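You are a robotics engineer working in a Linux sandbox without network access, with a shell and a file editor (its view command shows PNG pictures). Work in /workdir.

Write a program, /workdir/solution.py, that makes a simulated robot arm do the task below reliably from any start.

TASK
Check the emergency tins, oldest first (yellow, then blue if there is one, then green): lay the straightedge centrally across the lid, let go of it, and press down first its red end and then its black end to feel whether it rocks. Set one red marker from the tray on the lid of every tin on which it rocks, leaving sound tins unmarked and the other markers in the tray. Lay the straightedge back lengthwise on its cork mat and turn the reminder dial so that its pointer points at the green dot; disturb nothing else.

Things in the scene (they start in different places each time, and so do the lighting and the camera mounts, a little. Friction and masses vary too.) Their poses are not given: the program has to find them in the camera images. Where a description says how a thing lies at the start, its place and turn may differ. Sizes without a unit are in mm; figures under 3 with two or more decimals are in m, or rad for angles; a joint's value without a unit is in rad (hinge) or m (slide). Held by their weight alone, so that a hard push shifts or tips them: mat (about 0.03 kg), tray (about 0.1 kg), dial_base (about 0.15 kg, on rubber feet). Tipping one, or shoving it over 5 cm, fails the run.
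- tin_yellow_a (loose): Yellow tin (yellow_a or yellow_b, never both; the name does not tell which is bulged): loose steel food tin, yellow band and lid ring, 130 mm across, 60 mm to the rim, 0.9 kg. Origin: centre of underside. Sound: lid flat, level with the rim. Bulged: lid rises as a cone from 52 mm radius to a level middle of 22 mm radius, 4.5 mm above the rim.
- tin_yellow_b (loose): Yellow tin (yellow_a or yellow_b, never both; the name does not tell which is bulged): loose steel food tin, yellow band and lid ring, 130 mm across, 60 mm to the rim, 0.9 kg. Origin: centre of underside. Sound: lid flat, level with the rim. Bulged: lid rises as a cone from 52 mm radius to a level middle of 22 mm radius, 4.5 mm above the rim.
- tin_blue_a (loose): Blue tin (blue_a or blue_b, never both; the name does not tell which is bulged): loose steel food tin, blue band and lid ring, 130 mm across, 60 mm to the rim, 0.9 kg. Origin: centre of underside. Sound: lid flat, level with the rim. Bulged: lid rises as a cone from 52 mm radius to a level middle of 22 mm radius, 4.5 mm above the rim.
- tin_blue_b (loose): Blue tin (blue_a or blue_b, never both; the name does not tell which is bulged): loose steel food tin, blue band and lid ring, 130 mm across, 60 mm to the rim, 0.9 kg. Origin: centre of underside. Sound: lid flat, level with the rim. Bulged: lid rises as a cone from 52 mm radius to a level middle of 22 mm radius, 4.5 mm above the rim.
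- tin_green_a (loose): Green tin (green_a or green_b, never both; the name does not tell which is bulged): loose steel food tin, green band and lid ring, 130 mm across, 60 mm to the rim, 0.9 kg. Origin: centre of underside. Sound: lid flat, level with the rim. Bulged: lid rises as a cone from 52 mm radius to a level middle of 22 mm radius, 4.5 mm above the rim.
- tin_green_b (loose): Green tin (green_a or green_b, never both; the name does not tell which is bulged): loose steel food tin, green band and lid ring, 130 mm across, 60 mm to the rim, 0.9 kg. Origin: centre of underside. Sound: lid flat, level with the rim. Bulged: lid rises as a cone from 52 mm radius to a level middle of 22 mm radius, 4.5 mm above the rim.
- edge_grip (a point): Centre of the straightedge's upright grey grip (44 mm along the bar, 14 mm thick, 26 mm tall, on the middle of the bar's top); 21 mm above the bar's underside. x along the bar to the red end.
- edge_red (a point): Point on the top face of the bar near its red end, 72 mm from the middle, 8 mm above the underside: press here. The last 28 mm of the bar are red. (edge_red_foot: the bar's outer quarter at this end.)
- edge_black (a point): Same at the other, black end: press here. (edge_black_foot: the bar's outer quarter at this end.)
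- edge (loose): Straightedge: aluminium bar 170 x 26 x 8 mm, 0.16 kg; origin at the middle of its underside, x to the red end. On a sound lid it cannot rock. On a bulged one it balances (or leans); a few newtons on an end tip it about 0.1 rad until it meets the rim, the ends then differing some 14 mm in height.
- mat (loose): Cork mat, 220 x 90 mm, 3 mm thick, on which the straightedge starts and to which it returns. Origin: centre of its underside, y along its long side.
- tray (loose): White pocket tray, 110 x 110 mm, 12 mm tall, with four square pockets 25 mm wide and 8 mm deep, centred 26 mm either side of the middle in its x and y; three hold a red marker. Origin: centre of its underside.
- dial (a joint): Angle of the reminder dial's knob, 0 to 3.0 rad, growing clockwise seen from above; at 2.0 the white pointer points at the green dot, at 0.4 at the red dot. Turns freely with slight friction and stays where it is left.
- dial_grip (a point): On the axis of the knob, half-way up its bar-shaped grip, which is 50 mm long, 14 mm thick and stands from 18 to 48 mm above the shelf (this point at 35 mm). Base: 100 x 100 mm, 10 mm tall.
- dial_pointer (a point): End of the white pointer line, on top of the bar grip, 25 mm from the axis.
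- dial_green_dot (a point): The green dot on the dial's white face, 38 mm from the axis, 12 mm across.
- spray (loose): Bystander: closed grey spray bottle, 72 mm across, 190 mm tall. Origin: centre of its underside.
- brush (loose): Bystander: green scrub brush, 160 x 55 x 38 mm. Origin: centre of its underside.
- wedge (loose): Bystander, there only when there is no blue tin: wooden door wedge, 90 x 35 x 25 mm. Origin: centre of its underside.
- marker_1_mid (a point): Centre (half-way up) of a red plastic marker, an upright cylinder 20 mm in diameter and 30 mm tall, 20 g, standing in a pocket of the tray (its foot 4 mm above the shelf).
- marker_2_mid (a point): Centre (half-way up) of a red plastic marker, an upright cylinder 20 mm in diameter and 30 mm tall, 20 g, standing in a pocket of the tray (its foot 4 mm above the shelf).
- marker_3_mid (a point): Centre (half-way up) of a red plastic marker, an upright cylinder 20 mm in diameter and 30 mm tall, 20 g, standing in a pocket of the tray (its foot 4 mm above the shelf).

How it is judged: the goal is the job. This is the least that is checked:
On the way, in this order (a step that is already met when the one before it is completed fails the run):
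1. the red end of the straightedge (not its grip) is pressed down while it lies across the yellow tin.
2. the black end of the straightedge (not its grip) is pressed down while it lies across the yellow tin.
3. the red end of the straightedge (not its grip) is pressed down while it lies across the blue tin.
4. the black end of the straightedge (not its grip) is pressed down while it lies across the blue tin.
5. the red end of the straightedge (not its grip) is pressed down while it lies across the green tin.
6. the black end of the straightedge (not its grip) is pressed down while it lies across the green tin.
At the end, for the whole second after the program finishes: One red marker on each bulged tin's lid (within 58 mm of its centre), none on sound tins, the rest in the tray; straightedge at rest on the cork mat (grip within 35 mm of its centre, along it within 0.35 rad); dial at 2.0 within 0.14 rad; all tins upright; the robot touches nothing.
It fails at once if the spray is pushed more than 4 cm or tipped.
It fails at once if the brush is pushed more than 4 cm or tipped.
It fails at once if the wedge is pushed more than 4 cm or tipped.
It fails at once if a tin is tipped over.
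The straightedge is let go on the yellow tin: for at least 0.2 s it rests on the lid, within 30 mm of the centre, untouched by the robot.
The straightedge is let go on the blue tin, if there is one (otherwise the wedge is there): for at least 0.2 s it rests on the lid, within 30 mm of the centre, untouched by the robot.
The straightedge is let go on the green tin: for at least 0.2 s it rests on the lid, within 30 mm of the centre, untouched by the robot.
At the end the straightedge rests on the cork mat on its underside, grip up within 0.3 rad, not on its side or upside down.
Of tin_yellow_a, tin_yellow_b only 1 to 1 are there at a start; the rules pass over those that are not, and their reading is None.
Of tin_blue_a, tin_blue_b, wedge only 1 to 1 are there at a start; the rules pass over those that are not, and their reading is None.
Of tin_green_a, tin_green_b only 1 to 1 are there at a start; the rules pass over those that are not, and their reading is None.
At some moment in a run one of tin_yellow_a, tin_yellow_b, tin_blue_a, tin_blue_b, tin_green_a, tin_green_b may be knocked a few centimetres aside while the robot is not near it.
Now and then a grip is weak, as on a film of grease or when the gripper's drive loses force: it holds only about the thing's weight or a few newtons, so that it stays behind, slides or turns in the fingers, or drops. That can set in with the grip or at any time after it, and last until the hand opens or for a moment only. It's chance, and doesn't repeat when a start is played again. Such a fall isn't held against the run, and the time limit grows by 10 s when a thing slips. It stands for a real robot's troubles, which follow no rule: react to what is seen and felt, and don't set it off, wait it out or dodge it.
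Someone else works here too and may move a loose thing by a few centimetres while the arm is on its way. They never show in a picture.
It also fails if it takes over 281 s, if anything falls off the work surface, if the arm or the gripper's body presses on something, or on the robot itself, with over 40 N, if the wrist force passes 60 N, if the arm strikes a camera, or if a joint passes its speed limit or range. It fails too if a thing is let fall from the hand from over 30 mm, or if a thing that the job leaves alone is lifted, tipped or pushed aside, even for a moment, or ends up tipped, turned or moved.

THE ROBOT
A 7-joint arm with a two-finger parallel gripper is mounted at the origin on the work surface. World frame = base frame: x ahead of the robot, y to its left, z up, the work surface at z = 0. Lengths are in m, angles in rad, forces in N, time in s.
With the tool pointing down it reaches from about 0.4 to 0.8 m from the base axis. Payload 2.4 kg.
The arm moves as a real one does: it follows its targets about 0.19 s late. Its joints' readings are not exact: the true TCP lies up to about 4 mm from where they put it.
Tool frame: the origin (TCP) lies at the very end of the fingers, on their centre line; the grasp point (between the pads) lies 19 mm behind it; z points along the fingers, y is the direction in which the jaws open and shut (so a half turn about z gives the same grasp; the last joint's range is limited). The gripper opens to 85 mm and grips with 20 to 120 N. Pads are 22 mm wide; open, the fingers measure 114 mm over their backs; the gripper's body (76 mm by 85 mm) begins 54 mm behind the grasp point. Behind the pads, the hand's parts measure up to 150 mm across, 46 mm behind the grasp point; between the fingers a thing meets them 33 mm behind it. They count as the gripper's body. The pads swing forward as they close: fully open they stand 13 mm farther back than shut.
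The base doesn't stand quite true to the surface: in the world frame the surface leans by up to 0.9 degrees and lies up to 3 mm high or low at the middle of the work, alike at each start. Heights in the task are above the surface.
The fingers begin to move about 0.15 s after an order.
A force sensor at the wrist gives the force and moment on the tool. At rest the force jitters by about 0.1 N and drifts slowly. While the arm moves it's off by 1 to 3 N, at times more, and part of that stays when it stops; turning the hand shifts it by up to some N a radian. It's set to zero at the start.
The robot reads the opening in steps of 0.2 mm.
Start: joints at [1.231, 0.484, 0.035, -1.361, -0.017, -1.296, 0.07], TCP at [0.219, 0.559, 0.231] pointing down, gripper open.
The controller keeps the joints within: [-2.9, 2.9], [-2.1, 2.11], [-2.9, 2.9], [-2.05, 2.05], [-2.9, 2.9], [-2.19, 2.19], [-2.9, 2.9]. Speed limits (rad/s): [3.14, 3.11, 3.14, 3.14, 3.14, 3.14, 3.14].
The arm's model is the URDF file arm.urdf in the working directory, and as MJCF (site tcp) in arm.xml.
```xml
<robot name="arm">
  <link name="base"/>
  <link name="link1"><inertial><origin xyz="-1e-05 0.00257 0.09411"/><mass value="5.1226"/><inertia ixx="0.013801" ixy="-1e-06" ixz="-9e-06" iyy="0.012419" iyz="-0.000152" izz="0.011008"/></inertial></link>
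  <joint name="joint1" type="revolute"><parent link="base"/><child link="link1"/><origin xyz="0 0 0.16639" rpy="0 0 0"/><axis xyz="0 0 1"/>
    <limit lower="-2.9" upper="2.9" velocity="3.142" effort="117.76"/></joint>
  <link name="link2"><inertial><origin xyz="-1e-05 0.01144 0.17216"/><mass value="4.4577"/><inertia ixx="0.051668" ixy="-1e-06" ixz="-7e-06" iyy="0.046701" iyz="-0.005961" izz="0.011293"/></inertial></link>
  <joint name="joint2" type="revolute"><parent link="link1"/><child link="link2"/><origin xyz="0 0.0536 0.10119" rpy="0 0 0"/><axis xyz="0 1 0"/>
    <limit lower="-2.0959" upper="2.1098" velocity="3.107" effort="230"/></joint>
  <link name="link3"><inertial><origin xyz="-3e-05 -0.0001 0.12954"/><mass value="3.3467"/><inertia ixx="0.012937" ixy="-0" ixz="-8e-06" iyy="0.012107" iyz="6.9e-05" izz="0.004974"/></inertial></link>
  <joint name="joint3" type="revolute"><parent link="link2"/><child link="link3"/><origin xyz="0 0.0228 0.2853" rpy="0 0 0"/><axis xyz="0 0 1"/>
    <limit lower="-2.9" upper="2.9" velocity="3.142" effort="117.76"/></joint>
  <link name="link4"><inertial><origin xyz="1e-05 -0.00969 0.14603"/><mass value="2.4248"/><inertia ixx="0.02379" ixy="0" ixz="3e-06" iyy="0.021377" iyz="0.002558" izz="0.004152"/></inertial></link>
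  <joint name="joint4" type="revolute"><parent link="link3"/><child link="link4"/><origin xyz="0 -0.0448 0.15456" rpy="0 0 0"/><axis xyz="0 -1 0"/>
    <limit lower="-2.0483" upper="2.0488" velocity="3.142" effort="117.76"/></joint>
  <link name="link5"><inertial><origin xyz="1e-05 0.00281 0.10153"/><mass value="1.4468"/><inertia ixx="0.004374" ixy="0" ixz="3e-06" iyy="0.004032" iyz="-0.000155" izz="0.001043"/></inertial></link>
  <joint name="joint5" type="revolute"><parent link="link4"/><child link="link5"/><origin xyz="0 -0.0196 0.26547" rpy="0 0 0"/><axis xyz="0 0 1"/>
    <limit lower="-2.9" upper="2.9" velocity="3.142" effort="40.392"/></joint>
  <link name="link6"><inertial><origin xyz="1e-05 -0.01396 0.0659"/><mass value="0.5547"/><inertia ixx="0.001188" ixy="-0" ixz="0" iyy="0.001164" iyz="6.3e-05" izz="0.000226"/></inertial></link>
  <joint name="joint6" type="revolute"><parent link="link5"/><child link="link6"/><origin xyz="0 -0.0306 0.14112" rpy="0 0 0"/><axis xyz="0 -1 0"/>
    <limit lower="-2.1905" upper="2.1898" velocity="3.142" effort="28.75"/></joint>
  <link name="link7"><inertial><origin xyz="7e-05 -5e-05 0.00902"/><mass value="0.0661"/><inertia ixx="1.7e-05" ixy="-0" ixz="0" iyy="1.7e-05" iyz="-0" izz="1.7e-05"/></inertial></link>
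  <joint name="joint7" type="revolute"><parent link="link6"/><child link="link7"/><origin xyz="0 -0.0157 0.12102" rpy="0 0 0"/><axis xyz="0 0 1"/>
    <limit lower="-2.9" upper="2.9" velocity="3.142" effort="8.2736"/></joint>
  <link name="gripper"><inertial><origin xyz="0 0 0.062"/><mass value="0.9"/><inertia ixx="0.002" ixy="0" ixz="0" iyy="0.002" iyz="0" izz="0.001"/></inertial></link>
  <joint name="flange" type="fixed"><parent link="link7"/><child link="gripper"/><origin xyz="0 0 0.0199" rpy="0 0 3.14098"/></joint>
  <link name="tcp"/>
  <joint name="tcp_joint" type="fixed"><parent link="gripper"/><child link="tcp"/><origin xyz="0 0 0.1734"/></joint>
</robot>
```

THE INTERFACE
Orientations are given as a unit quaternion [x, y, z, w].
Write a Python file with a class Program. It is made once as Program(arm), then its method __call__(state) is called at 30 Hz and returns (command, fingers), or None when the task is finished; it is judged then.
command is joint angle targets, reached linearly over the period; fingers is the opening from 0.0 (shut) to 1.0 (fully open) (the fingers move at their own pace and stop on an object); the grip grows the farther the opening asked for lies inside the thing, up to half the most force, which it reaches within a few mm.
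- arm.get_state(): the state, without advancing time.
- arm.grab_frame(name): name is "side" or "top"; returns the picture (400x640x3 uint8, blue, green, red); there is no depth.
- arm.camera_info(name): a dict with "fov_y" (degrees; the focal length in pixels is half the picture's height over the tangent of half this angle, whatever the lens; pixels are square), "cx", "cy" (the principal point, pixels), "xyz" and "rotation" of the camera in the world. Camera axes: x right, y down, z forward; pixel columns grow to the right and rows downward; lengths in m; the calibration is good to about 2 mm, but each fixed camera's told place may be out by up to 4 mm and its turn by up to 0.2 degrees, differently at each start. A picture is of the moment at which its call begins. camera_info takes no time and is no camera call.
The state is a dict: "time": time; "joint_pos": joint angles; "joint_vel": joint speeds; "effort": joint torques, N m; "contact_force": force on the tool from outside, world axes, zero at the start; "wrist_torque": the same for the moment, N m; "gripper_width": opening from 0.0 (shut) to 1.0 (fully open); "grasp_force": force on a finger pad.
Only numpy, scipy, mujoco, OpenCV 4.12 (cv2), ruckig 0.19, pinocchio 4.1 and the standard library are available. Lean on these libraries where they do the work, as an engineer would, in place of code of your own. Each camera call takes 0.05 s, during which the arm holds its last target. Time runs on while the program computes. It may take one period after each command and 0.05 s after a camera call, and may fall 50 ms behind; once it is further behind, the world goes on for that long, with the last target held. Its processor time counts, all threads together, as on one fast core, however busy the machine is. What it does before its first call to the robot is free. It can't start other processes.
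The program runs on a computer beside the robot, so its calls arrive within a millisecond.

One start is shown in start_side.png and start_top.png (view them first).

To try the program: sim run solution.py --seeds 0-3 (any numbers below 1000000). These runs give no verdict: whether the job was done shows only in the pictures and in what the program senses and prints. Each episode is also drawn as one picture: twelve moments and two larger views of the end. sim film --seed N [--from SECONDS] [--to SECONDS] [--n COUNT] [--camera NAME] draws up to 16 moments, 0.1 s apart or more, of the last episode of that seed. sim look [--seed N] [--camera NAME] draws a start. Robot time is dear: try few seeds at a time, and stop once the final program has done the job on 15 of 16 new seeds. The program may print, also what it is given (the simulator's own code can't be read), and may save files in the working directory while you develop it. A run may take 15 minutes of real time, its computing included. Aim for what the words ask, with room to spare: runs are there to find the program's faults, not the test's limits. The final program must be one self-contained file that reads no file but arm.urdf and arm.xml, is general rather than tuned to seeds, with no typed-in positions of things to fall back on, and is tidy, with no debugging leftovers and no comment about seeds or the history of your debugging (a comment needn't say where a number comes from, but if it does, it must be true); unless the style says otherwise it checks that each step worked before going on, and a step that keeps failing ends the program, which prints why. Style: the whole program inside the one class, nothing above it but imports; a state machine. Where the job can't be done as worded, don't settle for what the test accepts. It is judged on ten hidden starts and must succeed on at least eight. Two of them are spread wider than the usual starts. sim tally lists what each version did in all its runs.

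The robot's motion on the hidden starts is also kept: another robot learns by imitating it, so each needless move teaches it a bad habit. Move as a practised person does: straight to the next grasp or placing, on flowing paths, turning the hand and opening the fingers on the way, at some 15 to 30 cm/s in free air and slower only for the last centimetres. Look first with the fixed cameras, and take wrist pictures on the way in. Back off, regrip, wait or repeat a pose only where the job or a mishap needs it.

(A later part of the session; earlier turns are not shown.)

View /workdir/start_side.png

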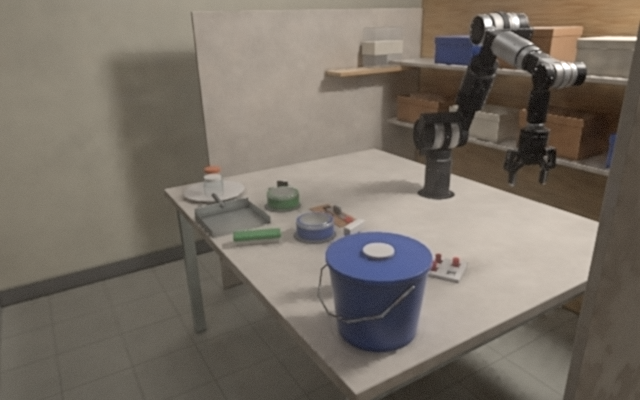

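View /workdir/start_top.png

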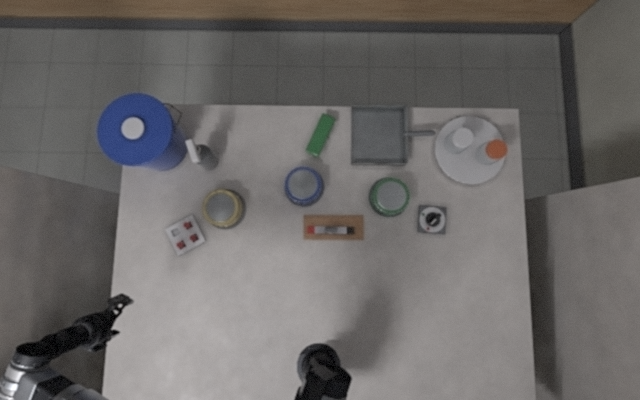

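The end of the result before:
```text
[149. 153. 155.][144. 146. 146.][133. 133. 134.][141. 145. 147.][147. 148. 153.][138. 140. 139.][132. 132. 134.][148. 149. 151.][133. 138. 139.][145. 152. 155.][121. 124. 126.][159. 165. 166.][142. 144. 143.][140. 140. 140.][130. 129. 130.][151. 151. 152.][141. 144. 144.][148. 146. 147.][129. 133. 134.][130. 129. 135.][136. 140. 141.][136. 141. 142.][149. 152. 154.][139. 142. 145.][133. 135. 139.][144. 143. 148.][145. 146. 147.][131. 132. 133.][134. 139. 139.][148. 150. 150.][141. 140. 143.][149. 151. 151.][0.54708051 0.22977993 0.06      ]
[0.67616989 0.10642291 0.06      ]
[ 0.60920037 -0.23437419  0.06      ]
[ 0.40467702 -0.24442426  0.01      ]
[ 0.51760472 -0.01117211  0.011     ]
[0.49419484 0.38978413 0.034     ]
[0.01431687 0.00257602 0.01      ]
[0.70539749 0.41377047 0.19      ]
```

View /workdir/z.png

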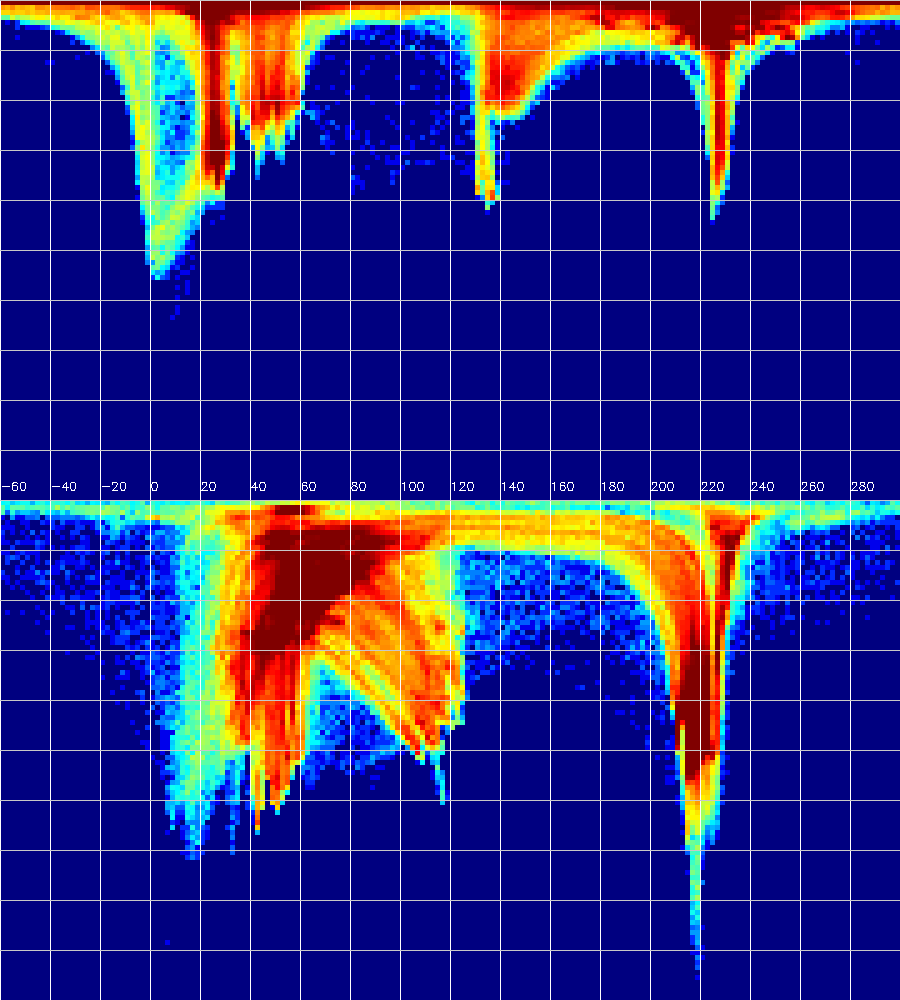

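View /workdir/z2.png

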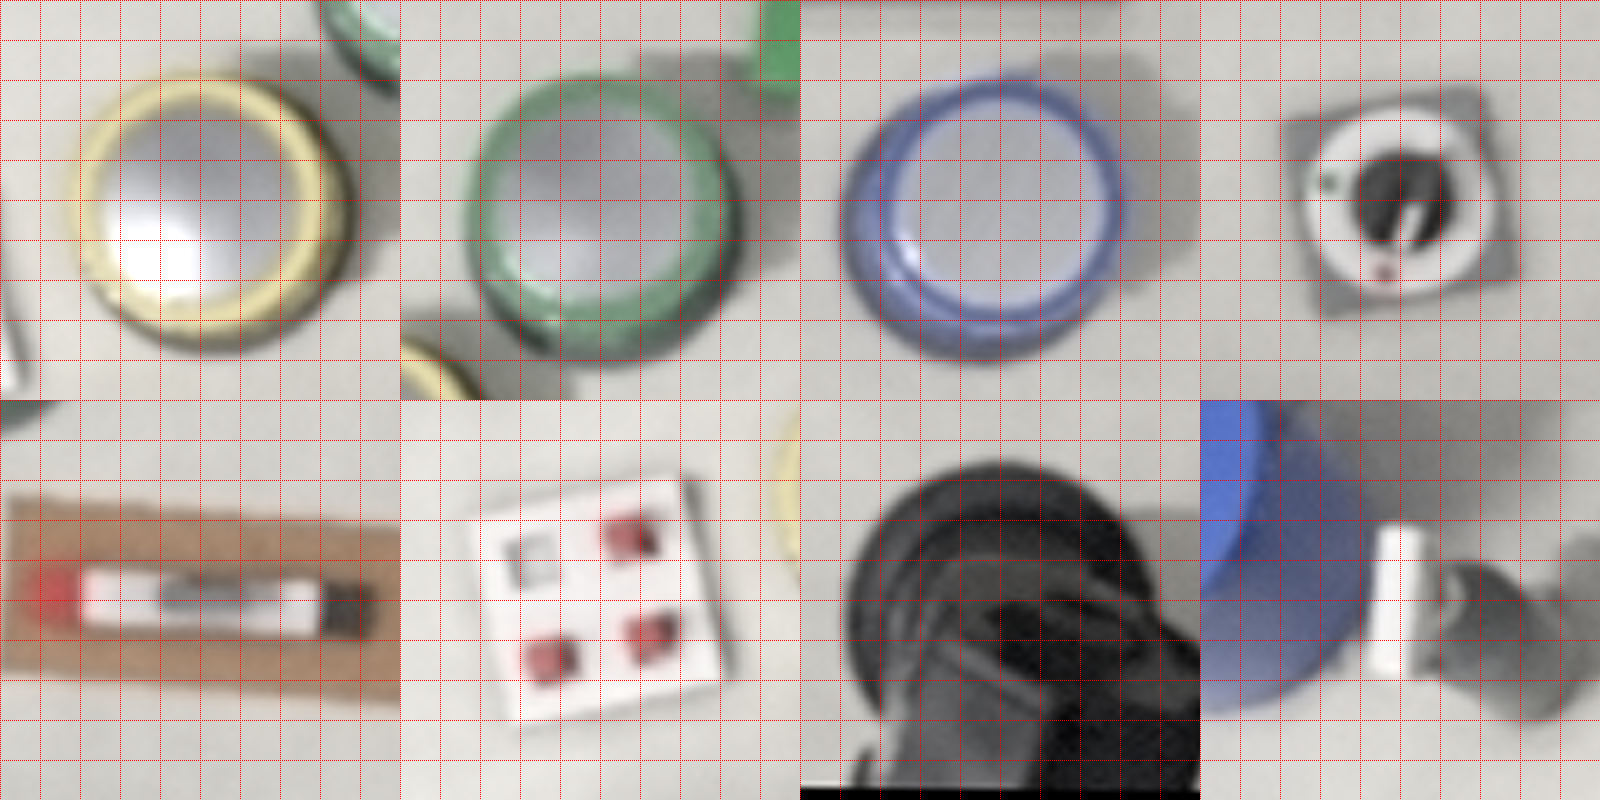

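```bash
cd /workdir; cat > exp.py <<'E'
import numpy as np, mujoco, pickle
from scipy.spatial.transform import Rotation as R
class Program:
    def __init__(s, arm):
        s.arm=arm; s.m=mujoco.MjModel.from_xml_path('arm.xml'); s.d=mujoco.MjData(s.m); s.g=None; s.log=[]; s.f=1.; s.tag=''; s.fr=[]
    def fk(s,q):
        s.d.qpos[:]=q; mujoco.mj_kinematics(s.m,s.d); mujoco.mj_comPos(s.m,s.d)
        return s.d.site_xpos[0].copy(), s.d.site_xmat[0].reshape(3,3).copy()
    def ik(s,p):
        Rt=R.from_euler('xz',[np.pi,p[3]]).as_matrix()
        for _ in range(4):
            x,r=s.fk(s.q); J=np.zeros((7,7)); mujoco.mj_jacSite(s.m,s.d,J[:3],J[3:6],0); J[6,2]=1
            s.q=s.q+np.linalg.solve(J,np.r_[p[:3]-x,R.from_matrix(Rt@r.T).as_rotvec(),0])
    def __call__(s,st):
        s.st=st
        if s.g is None:
            s.q=st['joint_pos'].copy(); x,r=s.fk(s.q); s.p=np.r_[x,np.arctan2(r[1,0],r[0,0])]; print(s.p); s.g=s.run()
        s.x=s.fk(st['joint_pos'])[0]
        s.log.append((s.tag,s.p.copy(),s.x,st,s.q.copy()))
        try: next(s.g)
        except StopIteration:
            pickle.dump((s.log,s.fr,{n:s.arm.camera_info(n) for n in('top','side')}),open('exp.pkl','wb')); return None
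        s.ik(s.p); return s.q,s.f
    def mv(s,p,T,look=0):
        a=s.p.copy();n=int(T*30)
        for i in range(1,n+1):
            u=i/n; s.p=a+(np.array(p)-a)*(10*u**3-15*u**4+6*u**5)
            if look and i%look==0: s.snap(('top',))
            yield
    def snap(s,ns=('top','side')):
        for n in ns: s.fr.append((n,s.arm.get_state(),s.arm.grab_frame(n)))
    def wait(s,T):
        for _ in range(int(T*30)): yield
    def touch(s,v,F,tag):
        s.tag=tag
        yield from s.wait(.4)
        f0=s.st['contact_force'][2]
        while s.st['contact_force'][2]-f0<F and s.p[2]>-.02:
            s.p[2]-=v/30; yield
        print(tag,s.x,s.p)
        s.p[2]=s.x[2]-.0005
        yield from s.wait(.6)
        for _ in range(25):
            s.p[2]+=.012/30; yield
        yield from s.wait(.4); s.tag=''
    def run(s):
        Y=1.5 if abs(s.p[3]-1.2-1.5)<1.7 else 1.5-np.pi if abs(s.p[3]-1.2+1.64)<1.7 else 1.5-2*np.pi
        s.f=.5; s.tag='free'
        yield from s.mv([.517,-.014,.08,Y],3.5,10)
        yield from s.mv([.517,-.014,.018,Y],1); s.tag='grip'; s.f=0.05
        yield from s.wait(1.2); s.snap(); s.tag='lift'
        for k,c in enumerate([(.547,.229),(.609,-.235)]):
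            c=np.array(c);d=np.array([np.cos(1.5),np.sin(1.5)])*.072
            yield from s.mv([*s.p[:2],.11,Y],1); s.snap()
            yield from s.mv([*c,.11,Y],2.5); s.snap()
            yield from s.mv([*c,.09,Y],.6)
            yield from s.touch(.012,3,'place%d'%k)
            z=s.p[2]-.0095
            yield from s.mv([*c,z,Y],1); s.f=.4; s.tag='open%d'%k
            yield from s.wait(.8); s.tag=''
            for e in(1,-1):
                yield from s.mv([*s.p[:2],.115,Y],.6); s.f=0
                yield from s.mv([*(c+e*d),.115,Y],1)
                yield from s.mv([*(c+e*d),.085,Y],.6); s.snap()
                yield from s.touch(.01 if e>0 else .02,3,'press%d%d'%(k,e))
            yield from s.mv([*s.p[:2],.115,Y],.6); s.f=.4
            yield from s.mv([*c,.115,Y],.8)
            yield from s.mv([*c,z,Y],.8); s.f=.05
            yield from s.wait(.8)
        yield from s.mv([*s.p[:2],.11,Y],1)
        yield from s.mv([.517,-.014,.11,Y],1.5)
        yield from s.mv([.517,-.014,.019,Y],1.5); s.f=.4
        yield from s.wait(.8)
        for c in[(.33,.34),(.61,.36),(.46,.17),(.72,-.04),(.58,-.45),(.3,-.4)]:
            yield from s.mv([*s.p[:2],.11,Y],.8); s.f=0
            yield from s.mv([*c,.11,Y],2)
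            yield from s.mv([*c,.013,Y],1)
            yield from s.touch(.012,3,'table%s'%(c,))
        yield from s.mv([*s.p[:2],.11,Y],.8)
E
sed -i 's/\[(.33,.34),(.61,.36),(.46,.17)/[(.46,.17),(.33,.40),(.60,.36)/' exp.py
time sim run exp.py --seeds 0; python - <<'E'
import pickle,numpy as np
np.set_printoptions(precision=3,suppress=True,linewidth=200)
L,fr,_=pickle.load(open('exp.pkl','rb'))
for tag,p,x,st,q in L:
    if tag in('grip','place0','press01','press11'): print(tag,'%.2f %.2f %.2f'%(st['time'],p[2]*1e3,x[2]*1e3),st['contact_force'].round(2),st['effort'][[1,3]].round(2),'%.1f %.1f'%(st['gripper_width']*85,st['grasp_force']))
E
```

```text
seed 0: stopped at 63.78 s: the force at the wrist passed 60 N (63.78 s)
  peaks (forces smoothed over 0.04 s; joint_speed as a share of its limit): {'wrist_N': 83.64, 'joint_speed': 0.27}; upsets: ['tin_yellow_b knocked at 49.5 s']
  printed:
    [0.21887603 0.55822831 0.23090394 1.19715898]
    place0 [0.54703352 0.22903665 0.07867815] [0.547  0.229  0.0764 1.5   ]
    press01 [0.55215161 0.30095657 0.06627966] [0.55209308 0.30081964 0.06433333 1.5       ]
    press0-1 [0.54195537 0.15704192 0.06740885] [0.54190692 0.15718036 0.06366667 1.5       ]
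    place1 [ 0.60902813 -0.2350019   0.07654358] [ 0.609  -0.235   0.0744  1.5   ]
    press11 [ 0.61410803 -0.16314356  0.06844783] [ 0.61409308 -0.16318036  0.06666667  1.5       ]
    press1-1 [ 0.60391644 -0.30679046  0.06918599] [ 0.60390692 -0.30681964  0.06566667  1.5       ]
seed 0 drawn, picture: /workdir/pics/film_35_0.png
1 run

real	2m37.570s
user	0m0.074s
sys	0m0.020s
Traceback (most recent call last):
  File "<stdin>", line 3, in <module>
FileNotFoundError: [Errno 2] No such file or directory: 'exp.pkl'
```

View /workdir/pics/film_35_0.png

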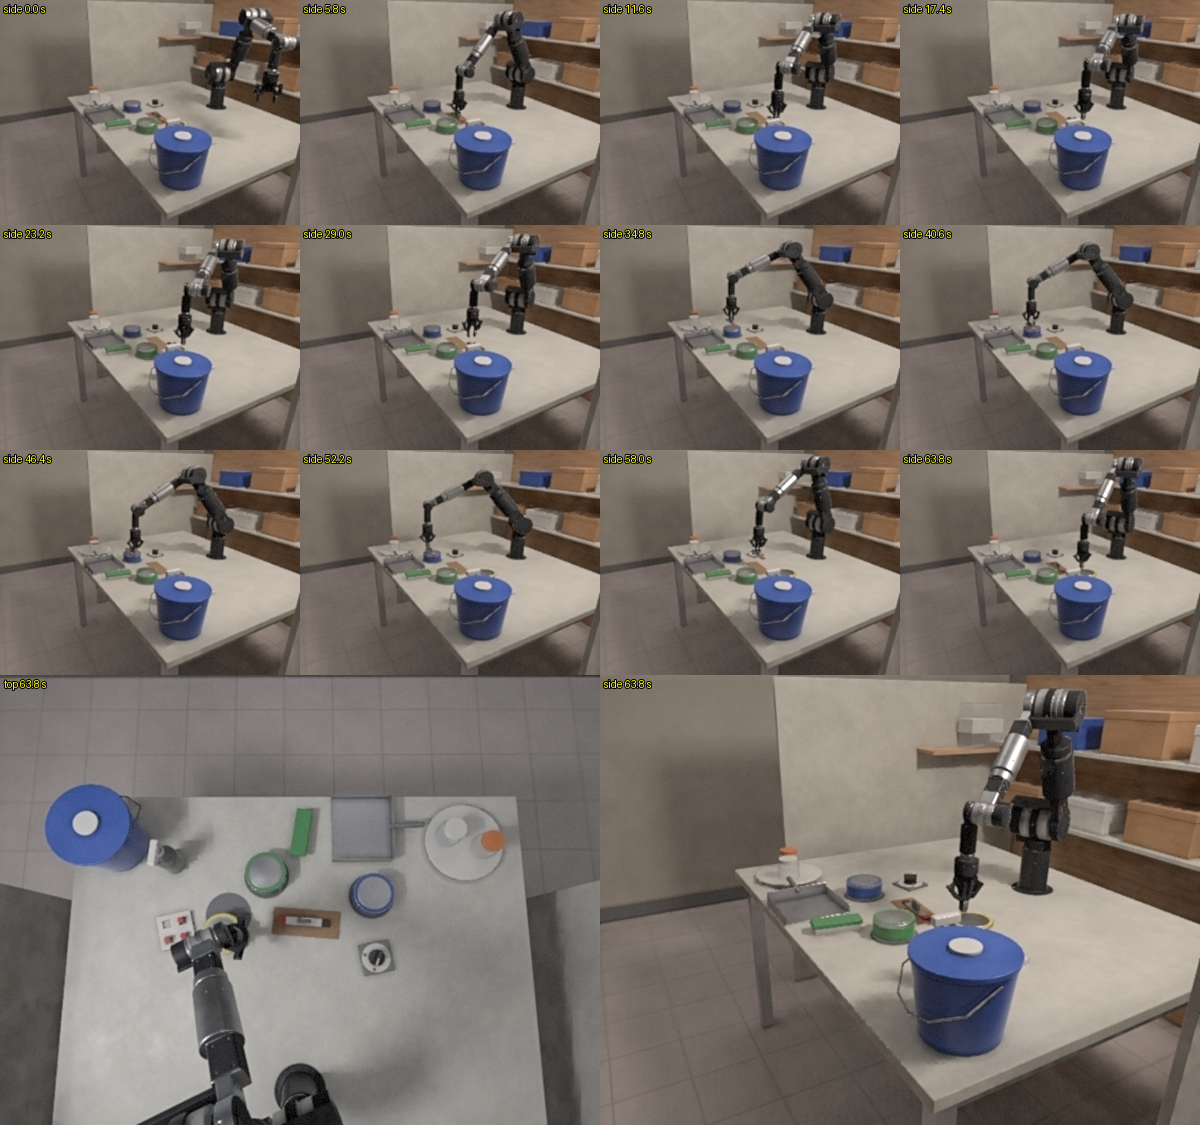

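```bash
cd /workdir; sed -i 's/\[(.46,.17),(.33,.40)/[(.30,.40)/; s/(.72,-.04)/(.67,-.06)/' exp.py
sed -i "s/yield from s.wait(.4); s.tag=''/pickle.dump((s.log,s.fr,{n:s.arm.camera_info(n) for n in('top','side')}),open('exp.pkl','wb')); yield from s.wait(.4); s.tag=''/" exp.py
time sim run exp.py --seeds 0; python - <<'E'
import pickle,numpy as np
np.set_printoptions(precision=3,suppress=True,linewidth=200)
L,fr,_=pickle.load(open('exp.pkl','rb'))
for tag,p,x,st,q in L:
    if tag in('grip',): print(tag,'%.2f %.2f %.2f'%(st['time'],p[2]*1e3,x[2]*1e3),st['contact_force'].round(2),'%.1f %.1f'%(st['gripper_width']*85,st['grasp_force']))
E
cat > pl.py <<'E'
import numpy as np,cv2
C=[(200,0,0),(0,150,0),(0,0,220),(0,0,0),(200,0,200)]
def plot(x,ys,title,lim=None,W=520,H=260):
    im=np.full((H,W,3),255,np.uint8);x=np.array(x);ys=np.array(ys)
    lo,hi=lim or(ys.min(),ys.max()+1e-9)
    for k in range(6):
        y=int(H-15-(H-30)*k/5);cv2.line(im,(35,y),(W,y),(220,220,220));cv2.putText(im,'%.1f'%(lo+(hi-lo)*k/5),(0,y),0,.35,(0,0,0))
        u=int(35+(W-60)*k/5);cv2.line(im,(u,0),(u,H),(220,220,220));cv2.putText(im,'%.1f'%(x.min()+np.ptp(x)*k/5),(u-10,H-2),0,.35,(0,0,0))
    for y,c in zip(ys,C):
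        p=np.c_[35+(x-x.min())/np.ptp(x)*(W-60),np.clip(H-15-(y-lo)/(hi-lo)*(H-30),-5,H+5)]
        cv2.polylines(im,[(p*8).astype(np.int32)],False,c,1,cv2.LINE_AA,3)
    cv2.putText(im,title,(40,12),0,.45,(0,0,0));return im
def grid(ims,n,f='z.png'):
    ims=ims+[ims[0]*0]*(-len(ims)%n);cv2.imwrite(f,np.vstack([np.hstack(ims[i:i+n]) for i in range(0,len(ims),n)]))
E
python - <<'E'
import pickle;from pl import *
L,fr,_=pickle.load(open('exp.pkl','rb'));o=[]
for T in('place0','press01','press0-1','press11','press1-1'):
    l=[a for a in L if a[0]==T];t=[a[3]['time'] for a in l];F=np.array([a[3]['contact_force'] for a in l]).T
    o+=[plot(t,[[a[1][2]*1e3 for a in l],[a[2][2]*1e3 for a in l]],T),plot(t,F,'F'),plot(t,F-F[:,8:9],'F',(-2.5,2.5))]
l=[a for a in L if a[0]=='free'];t=np.array([a[3]['time'] for a in l])
o+=[plot(t[1:],[np.diff([a[k][1] for a in l])/np.diff(t)*1e3 for k in(1,2)],'v'),plot(t,np.array([a[3]['contact_force'] for a in l]).T,'F')]
o+=[plot([a[3]['time'] for a in L],np.array([a[3]['contact_force'] for a in L]).T,'F',(-5,5))]
grid(o,3)
E
```

View /workdir/z.png

```text
seed 0: ran (98.62 s, 0.36 s of it while the program computed)
  peaks (forces smoothed over 0.04 s; joint_speed as a share of its limit): {'wrist_N': 36.89, 'joint_speed': 0.3}; upsets: ['tin_yellow_b knocked at 49.5 s']
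  printed:
    [0.21887603 0.55822831 0.23090394 1.19715898]
    place0 [0.54703352 0.22903665 0.07867815] [0.547  0.229  0.0764 1.5   ]
    press01 [0.55215161 0.30095657 0.06627966] [0.55209308 0.30081964 0.06433333 1.5       ]
    press0-1 [0.54195537 0.15704192 0.06740885] [0.54190692 0.15718036 0.06366667 1.5       ]
    place1 [ 0.60912565 -0.23500524  0.07928092] [ 0.609  -0.235   0.0768  1.5   ]
    press11 [ 0.61410597 -0.16313456  0.06844383] [ 0.61409308 -0.16318036  0.06666667  1.5       ]
    press1-1 [ 0.60392232 -0.3067884   0.06918828] [ 0.60390692 -0.30681964  0.06566667  1.5       ]
    table(0.3, 0.4) [0.29999619 0.4000035  0.00090644] [ 3.0e-01  4.0e-01 -1.4e-03  1.5e+00]
    table(0.6, 0.36) [ 0.59996893  0.36004614 -0.00206983] [ 0.6     0.36   -0.0042  1.5   ]
    table(0.67, -0.06) [ 0.67000984 -0.05998899 -0.00072174] [ 0.67  -0.06  -0.003  1.5  ]
    table(0.58, -0.45) [ 0.58003153 -0.44995945  0.00215639] [ 5.8e-01 -4.5e-01 -2.0e-04  1.5e+00]
    table(0.3, -0.4) [ 0.29995757 -0.40002595  0.00488736] [ 0.3    -0.4     0.0026  1.5   ]
seed 0 drawn, picture: /workdir/pics/film_36_0.png
1 run
grip 5.03 18.00 20.76 [-0.4  -0.03 -0.49] 42.5 0.0
grip 5.07 18.00 19.99 [-0.38 -0.22 -0.65] 42.5 0.0
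grip 5.10 18.00 19.47 [-0.8   0.07 -0.49] 42.5 0.0
grip 5.13 18.00 19.14 [-0.89 -0.12 -0.38] 42.5 0.0
grip 5.17 18.00 18.93 [-0.82 -0.51 -0.28] 41.2 0.0
grip 5.20 18.00 18.80 [-0.76 -0.2  -0.33] 36.7 0.0
grip 5.23 18.00 18.70 [-0.57 -0.2   0.08] 31.8 0.0
grip 5.27 18.00 18.63 [-0.46 -0.24  0.04] 26.8 0.0
grip 5.30 18.00 18.55 [ 0.02 -0.27 -0.71] 21.9 0.2
grip 5.33 18.00 18.49 [-2.4   0.09  1.32] 16.8 0.6
grip 5.37 18.00 18.65 [-4.26  1.11 13.64] 12.5 60.8
grip 5.40 18.00 18.63 [-1.54  2.53 15.19] 12.5 62.2
grip 5.43 18.00 18.63 [-1.52  2.26 15.06] 12.5 62.1
grip 5.47 18.00 18.63 [-1.51  1.85 14.99] 12.5 62.0
grip 5.50 18.00 18.63 [-1.59  1.62 14.71] 12.5 62.0
grip 5.53 18.00 18.63 [-1.45  1.59 14.7 ] 12.5 62.0
grip 5.57 18.00 18.63 [-1.51  1.59 14.92] 12.5 62.0
grip 5.60 18.00 18.63 [-1.58  1.48 14.79] 12.5 62.0
grip 5.63 18.00 18.63 [-1.51  1.68 14.98] 12.5 62.0
grip 5.67 18.00 18.63 [-1.48  1.69 15.06] 12.5 62.0
grip 5.70 18.00 18.63 [-1.63  1.84 14.88] 12.5 62.0
grip 5.73 18.00 18.64 [-1.41  1.68 15.18] 12.5 62.0
grip 5.77 18.00 18.63 [-1.44  1.7  14.75] 12.5 62.0
grip 5.80 18.00 18.63 [-1.51  1.76 14.79] 12.5 62.0
grip 5.83 18.00 18.63 [-1.47  1.73 14.85] 12.5 62.0
grip 5.87 18.00 18.63 [-1.48  1.73 14.99] 12.5 62.0
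grip 5.90 18.00 18.64 [-1.48  1.73 14.97] 12.5 62.0
grip 5.93 18.00 18.63 [-1.43  1.9  14.78] 12.5 62.0
grip 5.97 18.00 18.63 [-1.51  1.57 15.02] 12.5 62.0
grip 6.00 18.00 18.63 [-1.27  1.7  15.  ] 12.5 62.0
grip 6.03 18.00 18.63 [-1.4   1.7  14.88] 12.5 62.0
grip 6.07 18.00 18.64 [-1.44  1.7  15.07] 12.5 62.0
grip 6.10 18.00 18.63 [-1.46  1.85 15.01] 12.5 62.0
grip 6.13 18.00 18.63 [-1.52  1.67 14.91] 12.5 62.0
grip 6.17 18.00 18.63 [-1.66  1.75 15.  ] 12.5 62.0
grip 6.20 18.00 18.64 [-1.44  1.75 14.96] 12.5 62.0

real	4m4.616s
user	0m0.072s
sys	0m0.016s
```

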